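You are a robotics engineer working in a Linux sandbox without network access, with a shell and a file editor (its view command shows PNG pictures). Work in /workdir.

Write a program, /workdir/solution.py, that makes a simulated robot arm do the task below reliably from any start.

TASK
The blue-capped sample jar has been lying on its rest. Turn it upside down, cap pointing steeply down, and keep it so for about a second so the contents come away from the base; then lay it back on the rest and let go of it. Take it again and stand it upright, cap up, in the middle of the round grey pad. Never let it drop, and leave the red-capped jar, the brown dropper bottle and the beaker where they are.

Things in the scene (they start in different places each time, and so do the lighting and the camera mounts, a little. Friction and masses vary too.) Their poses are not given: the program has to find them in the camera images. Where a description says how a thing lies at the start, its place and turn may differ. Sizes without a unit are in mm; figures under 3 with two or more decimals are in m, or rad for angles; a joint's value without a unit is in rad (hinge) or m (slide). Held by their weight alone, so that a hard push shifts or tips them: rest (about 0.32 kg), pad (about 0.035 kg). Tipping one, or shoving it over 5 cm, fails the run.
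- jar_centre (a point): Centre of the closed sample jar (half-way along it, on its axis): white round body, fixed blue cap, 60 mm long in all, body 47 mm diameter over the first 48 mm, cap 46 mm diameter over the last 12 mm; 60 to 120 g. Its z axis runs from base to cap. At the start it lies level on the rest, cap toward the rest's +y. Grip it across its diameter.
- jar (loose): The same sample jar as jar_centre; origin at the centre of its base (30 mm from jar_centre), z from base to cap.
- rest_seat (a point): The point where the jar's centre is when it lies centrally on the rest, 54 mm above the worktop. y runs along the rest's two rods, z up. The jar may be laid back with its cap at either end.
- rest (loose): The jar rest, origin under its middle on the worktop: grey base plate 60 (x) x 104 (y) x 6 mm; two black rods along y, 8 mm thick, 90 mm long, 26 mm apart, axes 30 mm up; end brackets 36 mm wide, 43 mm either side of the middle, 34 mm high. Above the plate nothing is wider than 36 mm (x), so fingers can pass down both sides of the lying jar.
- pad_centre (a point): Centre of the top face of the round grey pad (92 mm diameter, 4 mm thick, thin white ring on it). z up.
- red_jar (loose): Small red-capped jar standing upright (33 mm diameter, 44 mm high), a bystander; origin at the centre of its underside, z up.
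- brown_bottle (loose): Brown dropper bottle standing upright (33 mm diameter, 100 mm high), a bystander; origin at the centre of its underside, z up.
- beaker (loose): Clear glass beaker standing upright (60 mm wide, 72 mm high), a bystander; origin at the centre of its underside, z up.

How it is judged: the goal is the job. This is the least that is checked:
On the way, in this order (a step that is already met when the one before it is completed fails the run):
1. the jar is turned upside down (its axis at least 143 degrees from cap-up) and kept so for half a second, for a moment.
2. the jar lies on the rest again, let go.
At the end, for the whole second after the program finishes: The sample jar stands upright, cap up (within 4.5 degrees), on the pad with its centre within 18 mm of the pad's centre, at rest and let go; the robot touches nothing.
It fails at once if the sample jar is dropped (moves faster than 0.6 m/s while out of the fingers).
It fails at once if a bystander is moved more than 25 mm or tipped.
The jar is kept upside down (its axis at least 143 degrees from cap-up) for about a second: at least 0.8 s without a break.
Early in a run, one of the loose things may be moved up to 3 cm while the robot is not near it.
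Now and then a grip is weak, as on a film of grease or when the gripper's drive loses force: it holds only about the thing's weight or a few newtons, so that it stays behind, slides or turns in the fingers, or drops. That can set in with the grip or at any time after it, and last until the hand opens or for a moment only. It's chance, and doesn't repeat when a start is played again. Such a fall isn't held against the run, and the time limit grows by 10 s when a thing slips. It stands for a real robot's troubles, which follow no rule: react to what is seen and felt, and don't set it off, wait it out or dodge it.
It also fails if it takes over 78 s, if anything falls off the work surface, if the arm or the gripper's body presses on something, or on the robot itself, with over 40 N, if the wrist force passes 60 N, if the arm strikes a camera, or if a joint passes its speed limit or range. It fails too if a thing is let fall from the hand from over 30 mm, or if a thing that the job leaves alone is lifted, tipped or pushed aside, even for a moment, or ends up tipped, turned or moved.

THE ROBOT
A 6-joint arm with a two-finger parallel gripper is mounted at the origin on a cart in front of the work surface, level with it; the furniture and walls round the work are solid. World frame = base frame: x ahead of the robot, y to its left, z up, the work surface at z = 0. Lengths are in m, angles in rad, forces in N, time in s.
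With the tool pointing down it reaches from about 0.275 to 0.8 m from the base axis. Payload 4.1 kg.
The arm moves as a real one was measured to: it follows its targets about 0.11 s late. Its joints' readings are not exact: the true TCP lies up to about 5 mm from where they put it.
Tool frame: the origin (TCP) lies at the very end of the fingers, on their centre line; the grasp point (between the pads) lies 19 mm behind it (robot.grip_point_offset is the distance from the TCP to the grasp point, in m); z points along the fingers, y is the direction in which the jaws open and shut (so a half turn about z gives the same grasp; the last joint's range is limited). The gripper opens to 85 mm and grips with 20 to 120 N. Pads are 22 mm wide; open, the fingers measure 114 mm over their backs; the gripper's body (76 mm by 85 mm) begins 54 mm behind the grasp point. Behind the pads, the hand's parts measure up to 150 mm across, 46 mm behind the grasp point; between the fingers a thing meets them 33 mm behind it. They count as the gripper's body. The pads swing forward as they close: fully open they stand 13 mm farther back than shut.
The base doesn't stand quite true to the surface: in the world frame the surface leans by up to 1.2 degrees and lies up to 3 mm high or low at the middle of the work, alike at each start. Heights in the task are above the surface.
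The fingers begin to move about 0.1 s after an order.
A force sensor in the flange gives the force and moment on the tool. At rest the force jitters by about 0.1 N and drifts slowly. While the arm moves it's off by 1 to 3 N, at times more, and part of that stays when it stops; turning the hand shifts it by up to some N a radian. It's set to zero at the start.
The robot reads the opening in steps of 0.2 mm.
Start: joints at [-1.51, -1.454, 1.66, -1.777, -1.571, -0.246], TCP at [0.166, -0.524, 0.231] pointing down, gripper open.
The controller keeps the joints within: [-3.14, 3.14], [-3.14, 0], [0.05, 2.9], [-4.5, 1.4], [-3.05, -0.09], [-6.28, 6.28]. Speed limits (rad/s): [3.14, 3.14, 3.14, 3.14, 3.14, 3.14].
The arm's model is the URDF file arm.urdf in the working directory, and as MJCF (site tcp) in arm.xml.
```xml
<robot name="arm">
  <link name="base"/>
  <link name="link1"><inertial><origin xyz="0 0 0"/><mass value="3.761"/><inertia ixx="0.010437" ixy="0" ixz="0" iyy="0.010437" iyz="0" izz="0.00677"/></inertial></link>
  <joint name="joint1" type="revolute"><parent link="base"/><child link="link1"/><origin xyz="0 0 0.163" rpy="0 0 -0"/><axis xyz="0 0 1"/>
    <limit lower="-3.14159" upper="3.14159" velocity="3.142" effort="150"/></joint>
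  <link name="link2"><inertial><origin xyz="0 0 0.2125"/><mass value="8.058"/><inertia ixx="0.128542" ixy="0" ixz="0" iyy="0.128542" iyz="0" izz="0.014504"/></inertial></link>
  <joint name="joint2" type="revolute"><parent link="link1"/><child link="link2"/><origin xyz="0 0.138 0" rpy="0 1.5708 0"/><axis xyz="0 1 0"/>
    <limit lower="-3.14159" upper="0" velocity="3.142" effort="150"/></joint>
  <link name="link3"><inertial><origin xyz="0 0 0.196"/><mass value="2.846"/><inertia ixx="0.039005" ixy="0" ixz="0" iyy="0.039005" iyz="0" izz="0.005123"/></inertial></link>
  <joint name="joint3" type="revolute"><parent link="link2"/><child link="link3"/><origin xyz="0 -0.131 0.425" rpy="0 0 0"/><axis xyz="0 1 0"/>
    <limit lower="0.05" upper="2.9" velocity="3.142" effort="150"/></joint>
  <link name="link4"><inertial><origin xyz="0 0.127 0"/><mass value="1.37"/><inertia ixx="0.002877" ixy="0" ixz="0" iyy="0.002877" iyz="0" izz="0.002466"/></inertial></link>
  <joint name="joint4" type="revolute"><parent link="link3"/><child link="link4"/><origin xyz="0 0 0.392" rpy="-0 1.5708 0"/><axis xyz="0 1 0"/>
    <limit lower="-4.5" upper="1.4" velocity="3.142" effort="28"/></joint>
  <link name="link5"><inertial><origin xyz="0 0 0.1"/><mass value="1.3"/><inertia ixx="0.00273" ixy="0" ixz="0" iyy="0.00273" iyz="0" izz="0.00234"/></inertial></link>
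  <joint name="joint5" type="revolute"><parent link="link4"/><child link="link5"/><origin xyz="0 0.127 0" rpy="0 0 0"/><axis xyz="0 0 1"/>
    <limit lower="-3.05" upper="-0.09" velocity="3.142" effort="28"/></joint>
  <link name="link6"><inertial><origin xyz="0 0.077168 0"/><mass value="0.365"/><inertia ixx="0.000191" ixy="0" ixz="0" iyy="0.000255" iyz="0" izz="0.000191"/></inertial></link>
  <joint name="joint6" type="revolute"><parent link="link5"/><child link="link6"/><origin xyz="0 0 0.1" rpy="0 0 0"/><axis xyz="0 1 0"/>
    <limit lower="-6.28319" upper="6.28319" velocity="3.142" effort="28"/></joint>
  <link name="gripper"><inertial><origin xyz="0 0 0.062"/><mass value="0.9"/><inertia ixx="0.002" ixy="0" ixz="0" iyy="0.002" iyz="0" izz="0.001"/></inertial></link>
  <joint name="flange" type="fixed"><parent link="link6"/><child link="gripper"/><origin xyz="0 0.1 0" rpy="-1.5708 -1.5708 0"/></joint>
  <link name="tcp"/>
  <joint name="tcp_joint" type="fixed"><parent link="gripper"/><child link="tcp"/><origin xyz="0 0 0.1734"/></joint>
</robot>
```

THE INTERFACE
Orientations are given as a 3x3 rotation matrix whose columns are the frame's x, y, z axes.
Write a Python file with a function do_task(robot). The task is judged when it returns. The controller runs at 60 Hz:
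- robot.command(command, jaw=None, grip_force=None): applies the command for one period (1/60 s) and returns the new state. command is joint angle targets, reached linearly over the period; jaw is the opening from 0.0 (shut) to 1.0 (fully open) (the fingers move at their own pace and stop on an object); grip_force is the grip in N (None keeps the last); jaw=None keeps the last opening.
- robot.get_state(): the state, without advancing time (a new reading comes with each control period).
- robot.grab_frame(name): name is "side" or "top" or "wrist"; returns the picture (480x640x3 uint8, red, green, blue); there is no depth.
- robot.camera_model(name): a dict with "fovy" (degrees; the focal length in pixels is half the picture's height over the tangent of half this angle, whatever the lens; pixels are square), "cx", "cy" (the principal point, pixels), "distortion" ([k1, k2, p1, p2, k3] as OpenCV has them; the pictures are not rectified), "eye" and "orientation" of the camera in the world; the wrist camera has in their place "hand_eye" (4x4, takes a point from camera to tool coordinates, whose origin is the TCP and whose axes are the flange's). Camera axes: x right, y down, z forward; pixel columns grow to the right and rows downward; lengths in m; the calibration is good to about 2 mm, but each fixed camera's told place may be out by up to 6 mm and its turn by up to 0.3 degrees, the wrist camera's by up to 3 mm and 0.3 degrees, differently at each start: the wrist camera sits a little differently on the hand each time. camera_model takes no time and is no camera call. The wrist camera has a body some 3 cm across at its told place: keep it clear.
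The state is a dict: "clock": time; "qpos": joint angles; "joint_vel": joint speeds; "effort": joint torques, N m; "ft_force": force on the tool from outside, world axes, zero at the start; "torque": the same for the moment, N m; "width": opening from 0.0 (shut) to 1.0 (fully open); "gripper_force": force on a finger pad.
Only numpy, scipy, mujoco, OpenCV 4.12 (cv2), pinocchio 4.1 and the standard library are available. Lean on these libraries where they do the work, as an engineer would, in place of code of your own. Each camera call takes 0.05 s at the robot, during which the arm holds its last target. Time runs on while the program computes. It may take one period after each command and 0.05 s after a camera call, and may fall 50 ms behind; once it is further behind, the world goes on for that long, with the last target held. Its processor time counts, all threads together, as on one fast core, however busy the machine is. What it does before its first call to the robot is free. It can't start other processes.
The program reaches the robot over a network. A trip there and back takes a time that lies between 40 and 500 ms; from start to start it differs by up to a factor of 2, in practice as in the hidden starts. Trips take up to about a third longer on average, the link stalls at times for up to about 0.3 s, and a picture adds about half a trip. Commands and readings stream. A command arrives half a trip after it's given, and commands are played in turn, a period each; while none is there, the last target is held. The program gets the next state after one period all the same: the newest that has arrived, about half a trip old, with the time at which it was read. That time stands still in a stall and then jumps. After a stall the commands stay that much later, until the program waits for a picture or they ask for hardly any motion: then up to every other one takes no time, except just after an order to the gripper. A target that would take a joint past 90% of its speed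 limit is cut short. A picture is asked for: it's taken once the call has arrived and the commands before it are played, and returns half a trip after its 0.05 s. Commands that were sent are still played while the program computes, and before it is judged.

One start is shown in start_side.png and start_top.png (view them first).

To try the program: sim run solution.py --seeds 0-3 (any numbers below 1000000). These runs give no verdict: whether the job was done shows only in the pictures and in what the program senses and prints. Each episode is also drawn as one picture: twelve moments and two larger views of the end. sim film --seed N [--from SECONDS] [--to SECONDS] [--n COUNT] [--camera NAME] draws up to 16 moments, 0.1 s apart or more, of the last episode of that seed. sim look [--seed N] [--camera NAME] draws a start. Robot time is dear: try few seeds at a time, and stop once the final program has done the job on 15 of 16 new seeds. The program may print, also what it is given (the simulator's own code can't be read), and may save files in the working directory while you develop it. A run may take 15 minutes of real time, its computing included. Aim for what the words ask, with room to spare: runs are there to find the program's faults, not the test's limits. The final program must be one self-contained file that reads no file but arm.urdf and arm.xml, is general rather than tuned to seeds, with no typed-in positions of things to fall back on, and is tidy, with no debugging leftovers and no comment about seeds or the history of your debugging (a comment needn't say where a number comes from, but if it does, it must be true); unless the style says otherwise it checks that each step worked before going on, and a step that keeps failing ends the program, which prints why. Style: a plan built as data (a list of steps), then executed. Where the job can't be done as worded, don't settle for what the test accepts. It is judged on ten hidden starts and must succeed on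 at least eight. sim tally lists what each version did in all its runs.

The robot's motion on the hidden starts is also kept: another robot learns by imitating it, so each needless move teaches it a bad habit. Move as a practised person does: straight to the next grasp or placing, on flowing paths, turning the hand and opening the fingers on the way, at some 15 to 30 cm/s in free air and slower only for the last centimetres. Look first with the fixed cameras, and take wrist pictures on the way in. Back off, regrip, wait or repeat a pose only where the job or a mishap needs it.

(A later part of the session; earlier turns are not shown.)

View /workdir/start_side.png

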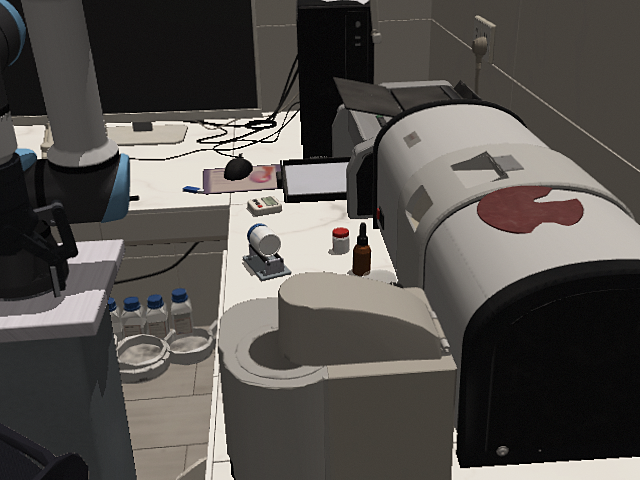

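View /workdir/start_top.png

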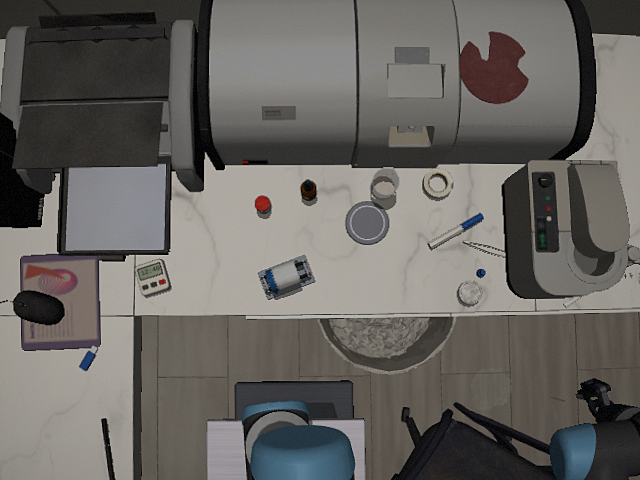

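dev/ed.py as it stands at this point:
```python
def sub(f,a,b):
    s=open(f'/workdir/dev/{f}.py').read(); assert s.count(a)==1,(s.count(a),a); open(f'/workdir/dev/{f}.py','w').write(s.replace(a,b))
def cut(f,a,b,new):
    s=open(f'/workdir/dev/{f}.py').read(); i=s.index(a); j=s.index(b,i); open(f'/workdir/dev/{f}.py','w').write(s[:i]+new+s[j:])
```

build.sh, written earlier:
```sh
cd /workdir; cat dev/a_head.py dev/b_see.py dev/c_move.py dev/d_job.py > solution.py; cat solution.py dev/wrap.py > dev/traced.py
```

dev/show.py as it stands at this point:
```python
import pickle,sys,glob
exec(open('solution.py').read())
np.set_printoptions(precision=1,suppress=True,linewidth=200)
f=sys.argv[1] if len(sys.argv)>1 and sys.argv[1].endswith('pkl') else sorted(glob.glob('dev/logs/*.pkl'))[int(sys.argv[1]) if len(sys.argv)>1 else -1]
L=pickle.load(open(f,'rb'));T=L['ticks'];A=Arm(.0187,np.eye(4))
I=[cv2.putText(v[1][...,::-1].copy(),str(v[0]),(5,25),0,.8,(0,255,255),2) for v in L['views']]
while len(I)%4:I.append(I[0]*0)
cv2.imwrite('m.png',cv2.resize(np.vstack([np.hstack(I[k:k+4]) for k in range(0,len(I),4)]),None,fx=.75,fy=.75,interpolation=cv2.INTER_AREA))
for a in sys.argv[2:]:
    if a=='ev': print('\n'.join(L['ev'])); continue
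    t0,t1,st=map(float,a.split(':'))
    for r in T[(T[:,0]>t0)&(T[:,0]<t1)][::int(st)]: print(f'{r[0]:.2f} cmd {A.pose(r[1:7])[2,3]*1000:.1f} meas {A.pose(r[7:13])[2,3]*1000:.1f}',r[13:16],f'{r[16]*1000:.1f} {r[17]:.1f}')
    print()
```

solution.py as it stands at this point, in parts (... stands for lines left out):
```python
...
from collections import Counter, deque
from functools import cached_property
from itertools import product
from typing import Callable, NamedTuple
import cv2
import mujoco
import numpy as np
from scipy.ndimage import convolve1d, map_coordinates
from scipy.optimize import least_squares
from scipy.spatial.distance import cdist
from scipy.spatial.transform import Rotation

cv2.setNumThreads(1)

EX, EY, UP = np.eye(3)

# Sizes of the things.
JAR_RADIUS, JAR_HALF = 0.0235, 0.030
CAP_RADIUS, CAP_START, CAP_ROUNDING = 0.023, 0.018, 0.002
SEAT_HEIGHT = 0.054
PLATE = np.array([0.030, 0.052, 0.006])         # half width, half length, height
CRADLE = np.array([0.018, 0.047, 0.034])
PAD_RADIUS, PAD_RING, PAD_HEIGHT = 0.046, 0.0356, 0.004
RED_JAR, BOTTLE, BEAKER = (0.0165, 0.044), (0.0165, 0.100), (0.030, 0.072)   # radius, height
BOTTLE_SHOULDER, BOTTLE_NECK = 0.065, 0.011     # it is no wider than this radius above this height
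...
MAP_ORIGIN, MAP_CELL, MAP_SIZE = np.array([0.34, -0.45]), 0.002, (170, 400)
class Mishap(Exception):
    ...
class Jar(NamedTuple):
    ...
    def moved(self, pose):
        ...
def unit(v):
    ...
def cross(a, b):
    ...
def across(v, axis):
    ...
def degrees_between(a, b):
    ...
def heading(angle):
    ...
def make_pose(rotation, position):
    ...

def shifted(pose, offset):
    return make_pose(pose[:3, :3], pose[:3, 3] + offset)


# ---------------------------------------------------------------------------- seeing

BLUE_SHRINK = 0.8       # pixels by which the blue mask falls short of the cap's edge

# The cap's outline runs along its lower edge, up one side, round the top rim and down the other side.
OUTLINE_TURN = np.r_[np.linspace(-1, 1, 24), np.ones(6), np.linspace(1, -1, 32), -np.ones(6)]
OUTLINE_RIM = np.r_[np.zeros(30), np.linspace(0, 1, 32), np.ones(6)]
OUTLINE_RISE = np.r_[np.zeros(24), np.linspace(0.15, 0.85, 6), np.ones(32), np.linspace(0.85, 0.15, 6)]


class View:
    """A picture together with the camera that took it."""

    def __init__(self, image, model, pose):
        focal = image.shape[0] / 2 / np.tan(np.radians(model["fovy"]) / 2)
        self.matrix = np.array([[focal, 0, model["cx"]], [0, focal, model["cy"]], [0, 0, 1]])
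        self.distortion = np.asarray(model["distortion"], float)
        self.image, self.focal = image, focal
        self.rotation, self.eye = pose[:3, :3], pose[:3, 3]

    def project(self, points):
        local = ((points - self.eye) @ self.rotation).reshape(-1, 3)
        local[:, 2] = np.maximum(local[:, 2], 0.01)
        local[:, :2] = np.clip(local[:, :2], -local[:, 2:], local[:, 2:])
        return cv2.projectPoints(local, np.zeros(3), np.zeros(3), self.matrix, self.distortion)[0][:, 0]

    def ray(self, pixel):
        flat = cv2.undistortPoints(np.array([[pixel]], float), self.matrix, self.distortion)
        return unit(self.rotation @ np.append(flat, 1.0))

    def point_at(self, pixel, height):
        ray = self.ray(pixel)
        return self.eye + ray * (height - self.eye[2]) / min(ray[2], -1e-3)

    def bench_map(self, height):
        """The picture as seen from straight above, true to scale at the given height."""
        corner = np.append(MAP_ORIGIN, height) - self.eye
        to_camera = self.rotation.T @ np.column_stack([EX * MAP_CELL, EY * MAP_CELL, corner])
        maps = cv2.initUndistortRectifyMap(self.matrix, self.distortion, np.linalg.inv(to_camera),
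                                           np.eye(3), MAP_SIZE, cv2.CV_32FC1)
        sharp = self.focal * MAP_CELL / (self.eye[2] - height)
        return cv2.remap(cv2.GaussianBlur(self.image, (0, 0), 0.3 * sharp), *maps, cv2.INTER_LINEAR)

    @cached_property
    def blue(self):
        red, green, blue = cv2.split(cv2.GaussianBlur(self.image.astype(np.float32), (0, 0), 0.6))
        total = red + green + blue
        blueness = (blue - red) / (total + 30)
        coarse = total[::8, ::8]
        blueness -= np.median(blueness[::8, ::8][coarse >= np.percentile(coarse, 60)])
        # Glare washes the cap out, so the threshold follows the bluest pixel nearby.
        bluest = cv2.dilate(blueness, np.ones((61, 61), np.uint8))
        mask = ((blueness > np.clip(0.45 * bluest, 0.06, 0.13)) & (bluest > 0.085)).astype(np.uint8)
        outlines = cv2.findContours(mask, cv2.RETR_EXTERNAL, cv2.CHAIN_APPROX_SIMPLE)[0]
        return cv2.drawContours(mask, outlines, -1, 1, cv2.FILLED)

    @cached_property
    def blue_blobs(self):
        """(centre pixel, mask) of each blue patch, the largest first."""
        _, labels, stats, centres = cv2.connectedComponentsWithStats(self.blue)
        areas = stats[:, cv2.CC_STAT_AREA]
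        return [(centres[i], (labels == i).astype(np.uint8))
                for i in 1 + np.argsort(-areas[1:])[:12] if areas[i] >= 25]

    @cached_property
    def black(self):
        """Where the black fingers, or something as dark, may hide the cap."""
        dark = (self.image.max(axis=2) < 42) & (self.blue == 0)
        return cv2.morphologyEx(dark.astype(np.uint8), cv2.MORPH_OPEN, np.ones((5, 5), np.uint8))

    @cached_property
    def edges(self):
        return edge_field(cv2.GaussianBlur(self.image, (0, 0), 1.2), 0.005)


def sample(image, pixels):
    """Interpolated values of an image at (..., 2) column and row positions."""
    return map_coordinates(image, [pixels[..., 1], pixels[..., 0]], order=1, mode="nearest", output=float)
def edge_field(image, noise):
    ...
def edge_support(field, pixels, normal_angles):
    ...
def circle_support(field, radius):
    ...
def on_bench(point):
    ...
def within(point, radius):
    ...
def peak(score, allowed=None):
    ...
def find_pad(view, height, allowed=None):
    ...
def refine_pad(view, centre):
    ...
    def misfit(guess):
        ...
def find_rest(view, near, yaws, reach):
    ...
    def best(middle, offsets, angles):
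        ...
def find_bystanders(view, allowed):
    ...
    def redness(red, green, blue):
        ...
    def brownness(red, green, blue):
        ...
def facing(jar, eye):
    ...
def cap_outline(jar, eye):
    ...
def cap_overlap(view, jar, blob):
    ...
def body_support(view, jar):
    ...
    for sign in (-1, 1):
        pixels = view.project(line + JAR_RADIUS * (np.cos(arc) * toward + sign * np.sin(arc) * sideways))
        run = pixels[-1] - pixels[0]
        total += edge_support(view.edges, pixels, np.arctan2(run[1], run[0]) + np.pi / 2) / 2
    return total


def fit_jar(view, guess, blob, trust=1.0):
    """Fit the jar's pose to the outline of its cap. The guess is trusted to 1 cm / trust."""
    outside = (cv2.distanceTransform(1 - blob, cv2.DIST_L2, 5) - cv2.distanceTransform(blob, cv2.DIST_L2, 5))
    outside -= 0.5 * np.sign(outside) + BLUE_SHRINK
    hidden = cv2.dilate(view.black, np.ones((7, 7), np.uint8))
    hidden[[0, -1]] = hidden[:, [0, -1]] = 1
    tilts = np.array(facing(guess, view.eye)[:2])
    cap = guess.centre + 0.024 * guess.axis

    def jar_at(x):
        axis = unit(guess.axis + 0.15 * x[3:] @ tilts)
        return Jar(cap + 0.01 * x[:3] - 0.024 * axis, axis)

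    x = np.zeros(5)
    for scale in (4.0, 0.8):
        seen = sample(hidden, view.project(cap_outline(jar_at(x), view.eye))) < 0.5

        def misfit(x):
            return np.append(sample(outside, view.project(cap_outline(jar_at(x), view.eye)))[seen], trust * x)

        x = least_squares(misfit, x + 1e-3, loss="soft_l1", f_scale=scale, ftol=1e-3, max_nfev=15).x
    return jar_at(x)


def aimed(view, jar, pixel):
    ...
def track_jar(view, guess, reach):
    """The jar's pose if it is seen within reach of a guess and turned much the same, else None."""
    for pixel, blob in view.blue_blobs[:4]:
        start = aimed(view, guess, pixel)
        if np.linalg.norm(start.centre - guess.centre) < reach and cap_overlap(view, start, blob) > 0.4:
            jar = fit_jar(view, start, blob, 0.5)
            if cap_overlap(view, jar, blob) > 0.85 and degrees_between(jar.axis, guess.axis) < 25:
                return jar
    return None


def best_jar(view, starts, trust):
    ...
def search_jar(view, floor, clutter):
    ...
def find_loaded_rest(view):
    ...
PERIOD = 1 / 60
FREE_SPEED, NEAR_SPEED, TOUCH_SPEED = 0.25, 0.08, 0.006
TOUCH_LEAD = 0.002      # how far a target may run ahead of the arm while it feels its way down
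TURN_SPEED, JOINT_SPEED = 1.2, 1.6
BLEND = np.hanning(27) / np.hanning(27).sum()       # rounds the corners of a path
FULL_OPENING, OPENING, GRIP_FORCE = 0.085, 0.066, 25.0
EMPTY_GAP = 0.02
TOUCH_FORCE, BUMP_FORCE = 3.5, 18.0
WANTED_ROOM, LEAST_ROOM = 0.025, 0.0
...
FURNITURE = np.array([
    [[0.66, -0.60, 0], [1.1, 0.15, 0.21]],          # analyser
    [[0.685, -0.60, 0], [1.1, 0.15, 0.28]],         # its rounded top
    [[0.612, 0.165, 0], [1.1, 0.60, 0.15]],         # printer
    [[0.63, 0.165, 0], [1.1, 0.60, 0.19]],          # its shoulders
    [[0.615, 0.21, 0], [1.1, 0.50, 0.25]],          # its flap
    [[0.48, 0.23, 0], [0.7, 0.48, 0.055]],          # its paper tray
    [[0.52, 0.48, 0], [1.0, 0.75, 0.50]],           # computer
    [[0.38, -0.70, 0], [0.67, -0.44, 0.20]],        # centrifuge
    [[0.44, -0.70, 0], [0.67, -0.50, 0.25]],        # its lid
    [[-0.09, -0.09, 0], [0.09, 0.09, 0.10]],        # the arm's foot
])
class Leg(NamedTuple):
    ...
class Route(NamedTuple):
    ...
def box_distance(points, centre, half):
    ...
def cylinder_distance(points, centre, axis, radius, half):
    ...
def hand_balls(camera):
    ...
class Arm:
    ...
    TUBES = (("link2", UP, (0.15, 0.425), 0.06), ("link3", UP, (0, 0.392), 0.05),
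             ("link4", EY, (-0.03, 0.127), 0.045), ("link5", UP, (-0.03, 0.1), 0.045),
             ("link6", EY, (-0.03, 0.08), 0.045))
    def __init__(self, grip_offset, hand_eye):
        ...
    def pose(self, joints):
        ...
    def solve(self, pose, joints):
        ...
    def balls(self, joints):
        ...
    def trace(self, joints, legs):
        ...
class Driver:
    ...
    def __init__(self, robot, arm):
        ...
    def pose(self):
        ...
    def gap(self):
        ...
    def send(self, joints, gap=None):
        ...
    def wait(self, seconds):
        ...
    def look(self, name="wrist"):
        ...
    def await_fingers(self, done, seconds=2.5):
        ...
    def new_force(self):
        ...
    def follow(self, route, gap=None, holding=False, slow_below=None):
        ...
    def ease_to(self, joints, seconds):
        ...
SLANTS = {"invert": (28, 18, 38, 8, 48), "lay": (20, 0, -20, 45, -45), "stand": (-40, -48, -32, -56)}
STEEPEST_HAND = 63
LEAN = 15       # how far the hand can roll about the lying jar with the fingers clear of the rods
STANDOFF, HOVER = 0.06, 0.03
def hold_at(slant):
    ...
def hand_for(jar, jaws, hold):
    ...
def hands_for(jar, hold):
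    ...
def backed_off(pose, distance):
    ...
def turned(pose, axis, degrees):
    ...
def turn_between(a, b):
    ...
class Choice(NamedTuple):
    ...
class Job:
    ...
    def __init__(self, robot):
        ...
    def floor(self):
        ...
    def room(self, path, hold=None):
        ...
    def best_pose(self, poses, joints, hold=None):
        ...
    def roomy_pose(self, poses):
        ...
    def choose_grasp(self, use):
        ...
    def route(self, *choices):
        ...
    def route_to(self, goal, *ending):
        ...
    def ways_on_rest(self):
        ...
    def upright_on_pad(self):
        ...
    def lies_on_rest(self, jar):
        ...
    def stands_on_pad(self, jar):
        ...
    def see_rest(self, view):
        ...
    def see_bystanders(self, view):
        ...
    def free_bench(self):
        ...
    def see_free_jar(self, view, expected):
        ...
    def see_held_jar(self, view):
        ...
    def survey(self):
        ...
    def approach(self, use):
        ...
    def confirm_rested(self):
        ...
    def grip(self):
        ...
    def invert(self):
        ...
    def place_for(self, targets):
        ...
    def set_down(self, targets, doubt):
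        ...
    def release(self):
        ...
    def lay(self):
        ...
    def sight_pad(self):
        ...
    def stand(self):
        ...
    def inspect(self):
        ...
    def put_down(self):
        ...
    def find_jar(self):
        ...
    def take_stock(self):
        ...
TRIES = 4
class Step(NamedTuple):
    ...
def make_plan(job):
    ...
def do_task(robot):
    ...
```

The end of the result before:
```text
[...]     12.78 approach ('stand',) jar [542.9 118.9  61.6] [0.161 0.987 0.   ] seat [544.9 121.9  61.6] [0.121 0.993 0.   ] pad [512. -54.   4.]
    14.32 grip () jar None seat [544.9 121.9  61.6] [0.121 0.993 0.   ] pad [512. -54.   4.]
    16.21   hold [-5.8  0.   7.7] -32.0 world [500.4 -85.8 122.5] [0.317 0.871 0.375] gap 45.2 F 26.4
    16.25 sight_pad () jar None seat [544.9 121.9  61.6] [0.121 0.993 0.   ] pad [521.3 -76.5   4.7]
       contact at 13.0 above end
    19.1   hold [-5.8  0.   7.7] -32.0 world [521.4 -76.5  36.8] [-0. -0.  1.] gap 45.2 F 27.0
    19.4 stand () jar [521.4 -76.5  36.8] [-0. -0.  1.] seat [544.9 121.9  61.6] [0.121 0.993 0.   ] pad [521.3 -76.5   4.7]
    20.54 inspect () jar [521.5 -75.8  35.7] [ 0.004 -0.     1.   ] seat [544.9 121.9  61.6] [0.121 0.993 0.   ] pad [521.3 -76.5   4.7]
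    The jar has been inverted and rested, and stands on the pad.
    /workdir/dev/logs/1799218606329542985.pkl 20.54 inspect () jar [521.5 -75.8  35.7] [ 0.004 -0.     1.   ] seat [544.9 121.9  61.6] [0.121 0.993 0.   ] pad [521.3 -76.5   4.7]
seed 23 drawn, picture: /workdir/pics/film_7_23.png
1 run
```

```bash
cd /workdir; cat > dev/masks.py <<'E'
import pickle,sys,glob
exec(open('solution.py').read())
F=sorted(glob.glob('dev/logs/*.pkl'));T=[]
for k in sys.argv[1:]:
  for t,im,m,p,h in pickle.load(open(F[int(k)],'rb'))['views']:
    if 'hand_eye' not in m: continue
    v=View(im,m,p);o=cv2.convertScaleAbs(im[...,::-1],alpha=1.3);cv2.drawContours(o,cv2.findContours(v.blue,0,1)[0],-1,(0,255,255),1)
    T.append(cv2.putText(o[150:450,230:550].copy(),f'{k}:{t}',(3,15),0,.5,(0,0,255),1))
while len(T)%6:T.append(T[0]*0)
cv2.imwrite('m.png',np.vstack([np.hstack(T[k:k+6]) for k in range(0,len(T),6)]))
E
python dev/masks.py 1 2 3
```

View /workdir/m.png

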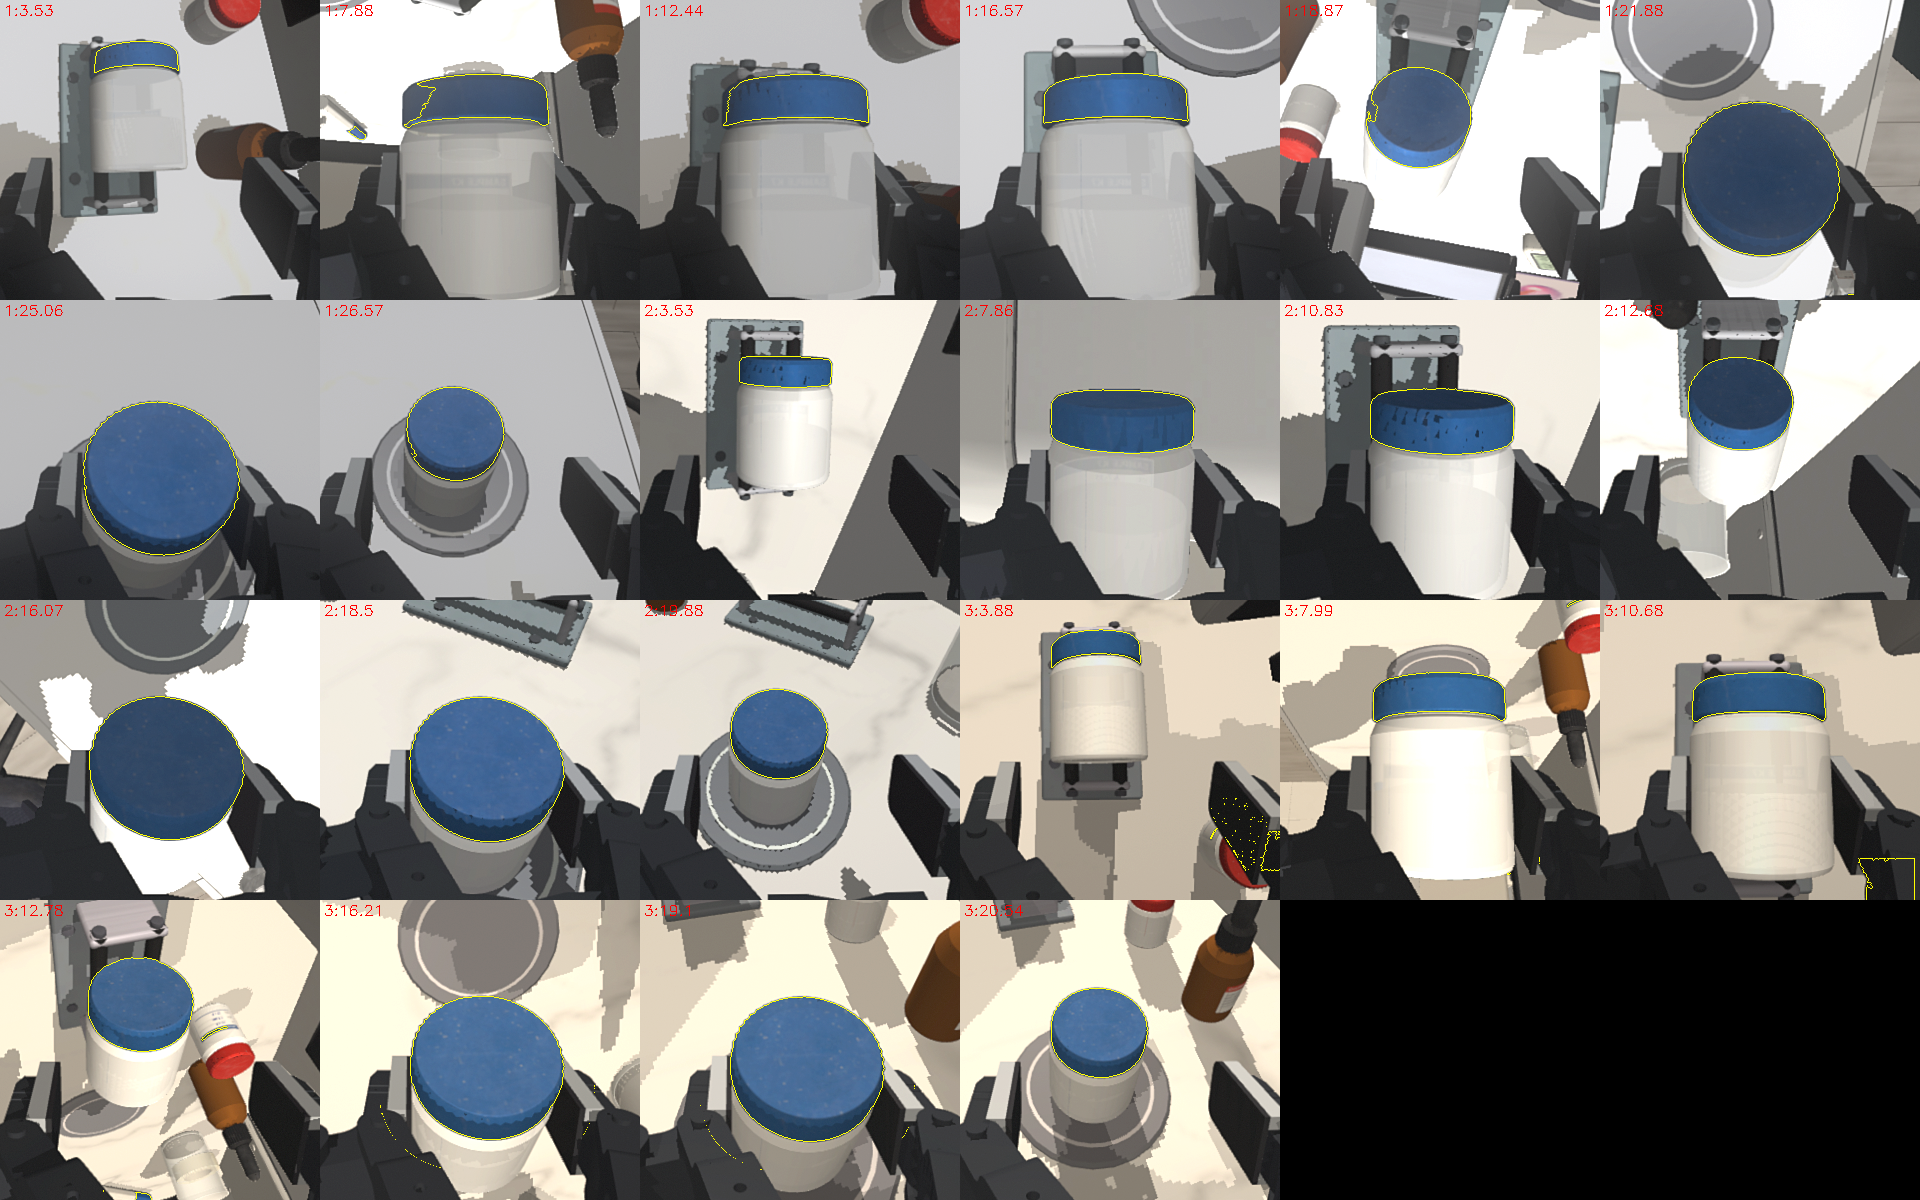

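```bash
cd /workdir/dev; python - <<'E'
from ed import *
cut('b_see','    @cached_property\n    def blue(self)','        outlines =','''    @cached_property
    def colours(self):
        """Blue minus red, and the sum of the three colours, with the light's tint taken out."""
        red, green, blue = cv2.split(cv2.GaussianBlur(self.image.astype(np.float32), (0, 0), 0.7))
        total = red + green + blue + 30
        coarse = total[::8, ::8]
        tint = np.median(((blue - red)[::8, ::8] / coarse)[coarse >= np.percentile(coarse, 60)])
        return blue - red - tint * total, total

    @cached_property
    def blue(self):
        excess, total = self.colours
        blueness = excess / total * (excess > 14)
        # Glare washes the cap out, so the threshold follows the bluest pixel nearby.
        bluest = cv2.dilate(blueness, np.ones((61, 61), np.uint8))
        mask = ((blueness > np.clip(0.4 * bluest, 0.06, 0.10)) & (bluest > 0.085)).astype(np.uint8)
''')
cut('b_see','def fit_jar','def aimed','''def fit_jar(view, guess, blob, trust):
    """Fit the jar's pose to its cap: first to a blue patch, then to the edges where blue ends.

    Straying from the guess by 1 cm or 9 degrees costs as much as one point that is trust pixels off.
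    """
    outside = cv2.distanceTransform(1 - blob, cv2.DIST_L2, 3) - cv2.distanceTransform(blob, cv2.DIST_L2, 3)
    hidden = cv2.dilate(view.black, np.ones((3, 3), np.uint8))
    hidden[[0, -1]] = hidden[:, [0, -1]] = 1
    tilts = np.array(facing(guess, view.eye)[:2])
    cap = guess.centre + CAP_MIDDLE * guess.axis

    def jar_at(x):
        axis = unit(guess.axis + 0.15 * x[3:] @ tilts)
        return Jar(cap + 0.01 * x[:3] - CAP_MIDDLE * axis, axis)

    def outline(x):
        return view.project(cap_outline(jar_at(x), view.eye))

    def solve(misfit, x, scale):
        return least_squares(lambda x: np.append(misfit(outline(x)), trust * x), x, loss="cauchy",
                             f_scale=scale, ftol=3e-3, max_nfev=12).x

    x = np.full(5, 0.01)
    seen = sample(hidden, outline(x)) < 0.5
    x = solve(lambda pixels: sample(outside, pixels)[seen], x + 0.1, 6.0)
    for reach in (6, 3):
        pixels = outline(x)
        run = np.roll(pixels, -1, axis=0) - np.roll(pixels, 1, axis=0)
        normals = run[:, ::-1] * [1, -1] / (np.linalg.norm(run, axis=1, keepdims=True) + 1e-9)
        normals *= np.sign(cv2.contourArea(pixels.astype(np.float32), oriented=True))
        steps = np.arange(-reach - 1, reach + 1.1, 0.25)
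        profiles = sample(view.colours[0], pixels[:, None] + steps[:, None] * normals[:, None])
        drops = profiles[:, :-8] - profiles[:, 8:]
        steepest = drops.max(axis=1, keepdims=True)
        weights = np.maximum(drops - 0.7 * steepest, 0) + 1e-9
        edges = pixels + normals * (weights @ steps[4:-4] / weights.sum(axis=1))[:, None]
        seen = steepest[:, 0] > 8
        x = solve(lambda pixels: ((pixels - edges) * normals).sum(axis=1)[seen], x, 0.7)
    return jar_at(x)


''')
sub('b_see',"BLUE_SHRINK = 0.8       # pixels by which the blue mask falls short of the cap's edge\n\n","")
sub('a_head',"CAP_RADIUS, CAP_START, CAP_ROUNDING = 0.023, 0.018, 0.002","CAP_RADIUS, CAP_START, CAP_MIDDLE, CAP_ROUNDING = 0.023, 0.018, 0.024, 0.002")
sub('b_see',"blob) > 0.85","blob) > 0.75")
s=open('b_see.py').read().replace('- 0.024 *','- CAP_MIDDLE *');open('b_see.py','w').write(s)
E
cd ..; sh dev/build.sh; cat > dev/refit.py <<'E'
import pickle,sys,glob,re,time
exec(open('solution.py').read())
np.set_printoptions(precision=1,suppress=True,linewidth=200)
F=sorted(glob.glob('dev/logs/*.pkl'));T=[]
for k in sys.argv[1:]:
  L=pickle.load(open(F[int(k)],'rb'));print(k)
  ev=[(float(e.split()[0]),re.search(r'(?:world|jar) \[(.*?)\] \[(.*?)\]',e)) for e in L['ev']];ev=[(t,Jar(np.array(m[1].split(),float)/1000,unit(np.array(m[2].split(),float)))) for t,m in ev if m]
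  for t,im,m,p,h in L['views']:
    if 'hand_eye' not in m: continue
    g=next((j for tt,j in ev if tt>=t),ev[-1][1]);v=View(im,m,p);t0=time.process_time();j=track_jar(v,g,.05);t0=time.process_time()-t0
    o=cv2.convertScaleAbs(im[...,::-1],alpha=1.3)
    if j:
        for q in v.project(cap_outline(j,v.eye)): cv2.circle(o,tuple(q.round().astype(int)),1,(0,255,255),-1)
        hh=j.moved(np.linalg.inv(h));r=''
        if np.linalg.norm(hh.centre)>.03 and abs(j.axis[2])<.2: s,r=find_rest(v,j.centre,[np.arctan2(j.axis[1],j.axis[0])],.018);r=f'rest {s:.2f} {(r.centre-j.centre)*1000}'
        print('  ',t,j.centre*1000,j.axis*57.3,'| hand',hh.centre*1000,np.degrees(np.arcsin(hh.axis[1:])),round(max(cap_overlap(v,j,b) for _,b in v.blue_blobs[:3]),2),round(t0,3),r)
    else: print('  ',t,None)
    T.append(cv2.putText(o[150:450,230:550].copy(),f'{k}:{t}',(3,15),0,.5,(0,0,255),1))
while len(T)%6:T.append(T[0]*0)
cv2.imwrite('m.png',np.vstack([np.hstack(T[k:k+6]) for k in range(0,len(T),6)]))
E
python dev/refit.py 0 1 2 3
```

```text
0
   3.31 [451.3 -69.7  50.4] [11.  56.2 -0.7] | hand [ 0.9 -1.7 88.5] [-0.1 28.7] 0.93 0.075 rest 0.64 [0. 0. 0.]
   7.59 [452.2 -68.  112.1] [  2.   10.2 -56.4] | hand [5.5 0.7 4.3] [ 0.  27.6] 0.95 0.066 
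   10.39 [450.8 -69.9  53.5] [11.  56.2 -0.2] | hand [5.7 0.8 4.1] [-0.1 27.8] 0.95 0.072 
   12.75 [449.6 -74.1  55.8] [11.6 56.1 -1.6] | hand [-10.5  -0.3  70.7] [  0.5 -38.4] 0.98 0.071 rest 0.53 [ 0. -4.  0.]
   16.73 [512.9 -23.  123.1] [49.1 -9.2 28.1] | hand [-5.6  0.8  7. ] [  0.6 -39.4] 0.98 0.067 
   20.24 [582.6 -46.5  33.7] [-0.1 -0.5 57.3] | hand [-5.9  0.9  7.3] [  0.4 -39.5] 0.99 0.079 
   21.77 [582.5 -46.9  31.6] [-0.1 -1.9 57.3] | hand [-22.8   1.2  81.7] [  1.3 -38.4] 0.98 0.067 
1
   3.53 [547.3  -9.4  62.3] [ 9.4 56.4 -3.8] | hand [ 2.  -0.6 75.2] [-2.7 31.2] 0.88 0.083 rest 0.67 [ 0. -1.  0.]
   7.88 [524.4  11.6 143.3] [ -2.4   6.5 -56.9] | hand [  9.3  -5.1 -13.3] [-0.7 31.1] 0.82 0.095 
   12.44 [540.9  -6.1  64.2] [11.7 55.9 -4.3] | hand [ 8.5 -4.2 -9.6] [-0.6 29.9] 0.91 0.076 
   16.57 [554.   -4.9  58.2] [-11.3 -56.2  -0.8] | hand [ 7.3 -2.9 -3.9] [ 0.  28.5] 0.96 0.061 
   18.87 [555.9  -1.5  58.6] [-12.1 -56.   -1.8] | hand [-10.2  -2.5  70.8] [  1.4 -38.5] 0.97 0.063 rest 0.69 [ -1. -13.   0.]
   21.88 [457.1 -59.4 121.6] [ -1.5 -50.1  27.8] | hand [-6.5 -3.1  8.6] [  1.5 -39.1] 0.98 0.067 
   25.06 [477.7 -82.5  33.1] [ 0.6 -0.1 57.3] | hand [-6.6 -2.2  9.5] [ -0.6 -39.9] 0.98 0.074 
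   26.57 [477.3 -83.3  31. ] [ 0.1  0.5 57.3] | hand [-22.9  -1.8  84.3] [ -0.1 -40.4] 0.97 0.065 
2
   3.53 [585.9 -39.   57.7] [-19.8  53.6  -4. ] | hand [-2.8  4.1 80.8] [ 0.5 12.2] 0.88 0.077 rest 0.56 [ 1. -3.  0.]
   7.86 [550.1 -40.1 179.1] [ -8.9   3.5 -56.5] | hand [ 1.3 -0.   5.9] [-0.4  8.3] 0.98 0.066 
   10.83 [586.8 -41.5  58.3] [-20.7  53.4   0. ] | hand [ 1.4 -0.3  5.5] [-0.   7.9] 0.98 0.066 
   12.68 [586.9 -43.9  56.6] [-20.9  53.3  -1.6] | hand [-6.4 -0.8 71.5] [ -0.2 -30.4] 0.98 0.076 rest 0.46 [ 6. -2.  0.]
   16.07 [ 427.3 -149.9  121.7] [35.7 40.8 18.5] | hand [-6.3 -0.8  8.5] [  1.1 -28.8] 0.98 0.067 
   18.5 [ 469.4 -132.2   35.6] [ 0.9  0.7 57.3] | hand [-6.4 -0.4  9.3] [  0.3 -30.9] 0.98 0.057 
   19.88 [ 470.6 -131.8   32.8] [-0.2  0.2 57.3] | hand [-25.1   0.3  82.2] [ -0.3 -32. ] 0.98 0.074 
3
   3.88 [544.4 118.1  56.5] [ 7.2 56.8 -1. ] | hand [ 6.   0.7 84.4] [-0.5 29. ] 0.92 0.066 rest 0.75 [1. 0. 0.]
   7.99 [504.7 115.4 160.3] [  2.7  17.  -54.6] | hand [4.2 0.3 9.2] [ 0.8 28.5] 0.93 0.054 
   10.68 [544.9 118.   59.1] [ 8.7 56.6 -0.5] | hand [4.3 0.1 9.2] [ 1.1 28.5] 0.93 0.057 
   12.78 [543.8 116.   59.6] [ 8.6 56.6 -1.8] | hand [-6.6 -1.2 70.2] [  0.5 -30. ] 0.98 0.058 rest 0.61 [1. 3. 0.]
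   16.21 [500.2 -86.6 120.5] [18.4 50.5 20. ] | hand [-6.3  0.   9.8] [ -0.  -30.4] 0.98 0.069 
   19.1 [522.  -75.2  35.3] [ 0.2  0.6 57.3] | hand [-6.3  0.   9.7] [ -0.  -31.4] 0.99 0.057 
   20.54 [522.8 -74.3  33.2] [-0.5  0.5 57.3] | hand [-24.5   0.6  82.3] [ -0.6 -31.7] 0.98 0.068
```

```bash
cd /workdir; cat > dev/cal2.py <<'E'
import pickle,sys,glob,re,time
exec(open('solution.py').read().replace("[:, None]\n        seen = steepest","[:, None] + BIAS*normals\n        seen = steepest"))
np.set_printoptions(precision=1,suppress=True,linewidth=200)
F=sorted(glob.glob('dev/logs/*.pkl'));P=[]
for k,pairs in((0,[(1,3),(7,6)]),(1,[(8,7)]),(2,[(1,3),(7,6)]),(3,[(1,3),(7,6)])):
  L=pickle.load(open(F[int(k)],'rb'))
  ev=[(float(e.split()[0]),re.search(r'(?:world|jar) \[(.*?)\] \[(.*?)\]',e)) for e in L['ev']];ev=[(t,Jar(np.array(m[1].split(),float)/1000,unit(np.array(m[2].split(),float)))) for t,m in ev if m]
  for pr in pairs: P.append([(View(*L['views'][i][1:4]),next(j for tt,j in ev if tt>=L['views'][i][0]),L['views'][i][4]) for i in pr])
for CAP_RADIUS,BIAS in((.023,0),(.023,.4),(.023,.8),(.0226,0),(.0226,.4),(.0222,0)):
    D=np.array([(track_jar(a[0],a[1],.05).centre-track_jar(b[0],b[1],.05).centre)@a[2][:3,:3] for a,b in P])*1000
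    print(CAP_RADIUS,BIAS,D[[0,3,5]].tolist().__class__(D[[0,3,5]].mean(0).round(1)),D[[1,2,4,6]].mean(0),D[:,2])
L=pickle.load(open(F[1],'rb'));T=[]
CAP_RADIUS,BIAS=.023,0
for i,g in((1,Jar(np.array([.553,-.005,.054]),unit(np.array([.19,.98,0])))),(2,None),(3,None),(4,None)):
    v=View(*L['views'][i][1:4]);g=g or Jar(np.array([.006,-.002,-.003]),hold_at(28).axis).moved(L['views'][i][4]);j=track_jar(v,g,.05);Q=v.project(cap_outline(j,v.eye));c=Q.mean(0).astype(int)-[90,45]
    cr=lambda im:cv2.resize(im[c[1]:c[1]+90,c[0]:c[0]+180],None,fx=4,fy=4,interpolation=cv2.INTER_CUBIC)
    big=np.hstack([cr(cv2.convertScaleAbs(v.image[...,::-1],alpha=1.3)),cr(cv2.applyColorMap(np.clip(v.colours[0]*2.5+40,0,255).astype(np.uint8),cv2.COLORMAP_JET))])
    for p in Q:
        for o in(0,720):cv2.circle(big,tuple(((p-c)*4+[1.5+o,1.5]).round().astype(int)),2,(255,255,255),-1)
    T.append(big)
cv2.imwrite('m.png',np.vstack(T))
E
python dev/cal2.py
```

View /workdir/m.png

```text
0.023 0 [np.float64(0.0), np.float64(-0.1), np.float64(2.0)] [-1.4  0.5  2. ] [2.8 1.6 1.9 0.9 2.4 2.3 2.1]
0.023 0.4 [np.float64(0.2), np.float64(-0.1), np.float64(1.1)] [-1.   0.4  1.1] [ 1.8  0.6  1.1 -0.   1.4  1.4  1.1]
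0.023 0.8 [np.float64(0.3), np.float64(-0.2), np.float64(0.2)] [-0.7  0.4  0.1] [ 0.9 -0.3 -0.  -0.9  0.5  0.5  0.2]
0.0226 0 [np.float64(0.1), np.float64(-0.1), np.float64(0.7)] [-1.1  0.7  0.9] [ 1.7  0.2  1.3 -0.6  1.2  1.2  0.8]
0.0226 0.4 [np.float64(0.2), np.float64(-0.2), np.float64(-0.3)] [-0.8  0.6 -0.1] [ 0.5 -0.8  0.  -1.5  0.2  0.1 -0.1]
0.0222 0 [np.float64(0.2), np.float64(-0.1), np.float64(-0.5)] [-0.8  0.7 -0.4] [ 0.4 -1.2 -0.  -1.9 -0.   0.1 -0.5]
```

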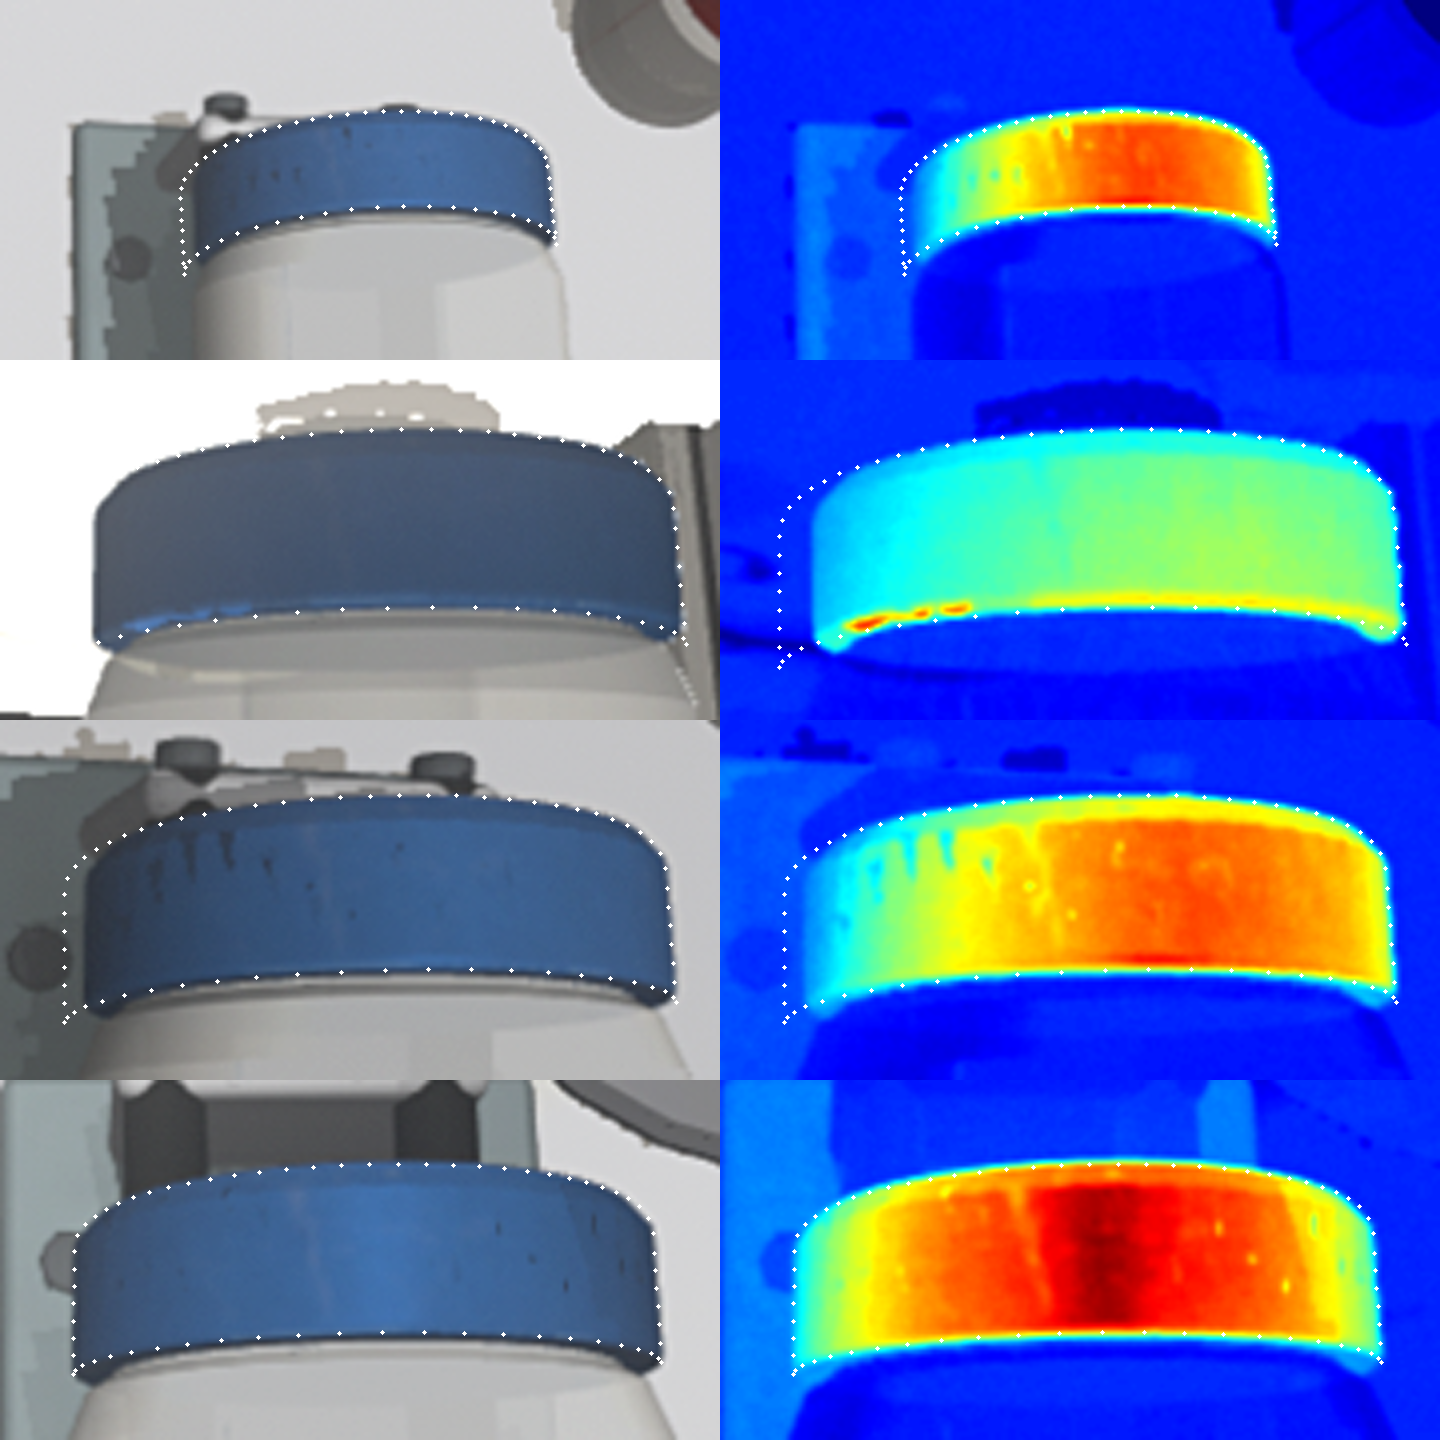

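```bash
cd /workdir/dev; python - <<'E'
from ed import *
cut('b_see','        profiles = sample(view.colours[0]','        steepest =','''        excess, total = (sample(c, pixels[:, None] + steps[:, None] * normals[:, None]) for c in view.colours)
        # The cap's shaded side has little colour, so a step in brightness beside some blue counts too.
        drops = (excess[:, :-8] - excess[:, 8:]
                 + 0.15 * abs(total[:, :-8] - total[:, 8:]) * np.clip(excess[:, :-8] / 15, 0, 1))
''')
E
cd ..; sh dev/build.sh; cat > dev/cal3.py <<'E'
import pickle,sys,glob,re,time
exec(open('solution.py').read().replace("[seen], x, 0.7)\n","[seen], x, 0.7)\n    global RES; RES=((outline(x)-edges)*normals).sum(1)\n"))
np.set_printoptions(precision=1,suppress=True,linewidth=200)
F=sorted(glob.glob('dev/logs/*.pkl'));P=[]
for k,pairs in((0,[(1,3),(7,6)]),(1,[(8,7),(2,4),(3,4)]),(2,[(1,3),(7,6)]),(3,[(1,3),(7,6)])):
  L=pickle.load(open(F[int(k)],'rb'))
  ev=[(float(e.split()[0]),re.search(r'(?:world|jar) \[(.*?)\] \[(.*?)\]',e)) for e in L['ev']];ev=[(t,Jar(np.array(m[1].split(),float)/1000,unit(np.array(m[2].split(),float)))) for t,m in ev if m]
  for pr in pairs: P.append([(View(*L['views'][i][1:4]),next(j for tt,j in ev if tt>=L['views'][i][0]),L['views'][i][4]) for i in pr])
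for CAP_RADIUS,CAP_START,CAP_ROUNDING in product((.023,.0227),(.018,.0176,.0172),(.002,.0012)):
    D=[];R=[]
    for n,(a,b) in enumerate(P):
        ja=track_jar(a[0],a[1],.05);R.append(RES);jb=track_jar(b[0],b[1],.05);R.append(RES)
        D.append((ja.centre-jb.centre)@a[2][:3,:3] if n not in(3,4) else ja.moved(np.linalg.inv(a[2])).centre-jb.moved(np.linalg.inv(b[2])).centre)
    D=np.array(D)*1000;R=np.array(R);band=[0,1,6,7,8,9,10,11,14,15]
    print(CAP_RADIUS,CAP_START,CAP_ROUNDING,'res',round(np.minimum(abs(R[band]),1.5).mean(),2),round(np.minimum(abs(np.delete(R,band,0)),1.5).mean(),2),'dz',D[:,2],'dx',D[:,0],'pitch',round(np.degrees(np.arcsin(jb.axis[1])),1))
E
python dev/cal3.py
```

```text
0.023 0.018 0.002 res 0.58 0.25 dz [ 1.9  0.7 -0.6 -0.9 -0.1  2.1  0.7  2.5  1. ] dx [-1.  -1.4 -0.7 -0.1 -0.   3.2 -1.4 -1.2 -0.9] pitch 0.7
0.023 0.018 0.0012 res 0.59 0.33 dz [ 2.3  0.6 -0.6 -8.3 -0.3  2.4  0.8  2.5  1.1] dx [-1.1 -1.5 -1.   1.6 -0.   3.2 -1.4 -1.2 -0.9] pitch 1.5
0.023 0.0176 0.002 res 0.47 0.28 dz [ 2.3  0.6 -0.6 -1.7 -0.4  2.2  0.7  2.   0.9] dx [-1.  -1.5 -0.7  0.3  0.   3.2 -1.4 -1.1 -0.9] pitch 1.2
0.023 0.0176 0.0012 res 0.46 0.37 dz [ 2.4  0.5 -0.2 -0.2 -0.3  2.4  0.9  2.   1. ] dx [-1.1 -1.5 -1.2 -0.   0.   3.1 -1.5 -1.1 -0.9] pitch 2.0
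0.023 0.0172 0.002 res 0.39 0.31 dz [ 2.3  1.  -0.8  0.1 -0.2  2.   0.9  2.   1. ] dx [-1.  -1.5 -0.8  0.   0.   3.2 -1.4 -1.1 -0.9] pitch 2.0
0.023 0.0172 0.0012 res 0.42 0.41 dz [ 1.8  0.5 -0.4  0.3 -0.1  2.1  0.9  2.   0.9] dx [-1.  -1.4 -1.2 -0.   0.   3.2 -1.4 -1.1 -0.9] pitch 2.3
0.0227 0.018 0.002 res 0.54 0.27 dz [ 1.1 -0.5 -2.2 -7.4 -0.2  1.2 -0.3  0.7  0.2] dx [-1.  -1.2 -0.6  1.4 -0.   3.2 -1.1 -1.1 -0.7] pitch 1.2
0.0227 0.018 0.0012 res 0.54 0.32 dz [ 1.3 -0.5 -1.7 -5.7 -0.4  1.4 -0.   1.   0.1] dx [-1.1 -1.2 -0.6  1.1 -0.   3.2 -1.2 -1.2 -0.7] pitch 1.6
0.0227 0.0176 0.002 res 0.43 0.29 dz [ 1.2 -0.4 -1.5 -0.1 -0.4  1.2 -0.2  1.1  0.3] dx [-1.  -1.2 -0.5  0.   0.   3.2 -1.2 -1.1 -0.7] pitch 1.8
0.0227 0.0176 0.0012 res 0.42 0.36 dz [ 1.2 -0.6 -1.9 -0.  -0.3  1.4  0.   1.1  0. ] dx [-1.  -1.2 -0.6  0.   0.   3.2 -1.2 -1.1 -0.7] pitch 2.1
0.0227 0.0172 0.002 res 0.41 0.33 dz [ 1.1 -0.6 -1.8  0.3 -0.2  0.8 -0.   1.   0. ] dx [-0.9 -1.2 -0.5 -0.   0.   3.3 -1.2 -1.1 -0.7] pitch 2.1
0.0227 0.0172 0.0012 res 0.47 0.39 dz [ 0.6  0.1 -2.4  0.7 -0.   0.6  0.   0.9  0. ] dx [-0.9 -1.3 -0.6 -0.1 -0.   3.4 -1.2 -1.1 -0.7] pitch 2.5
```

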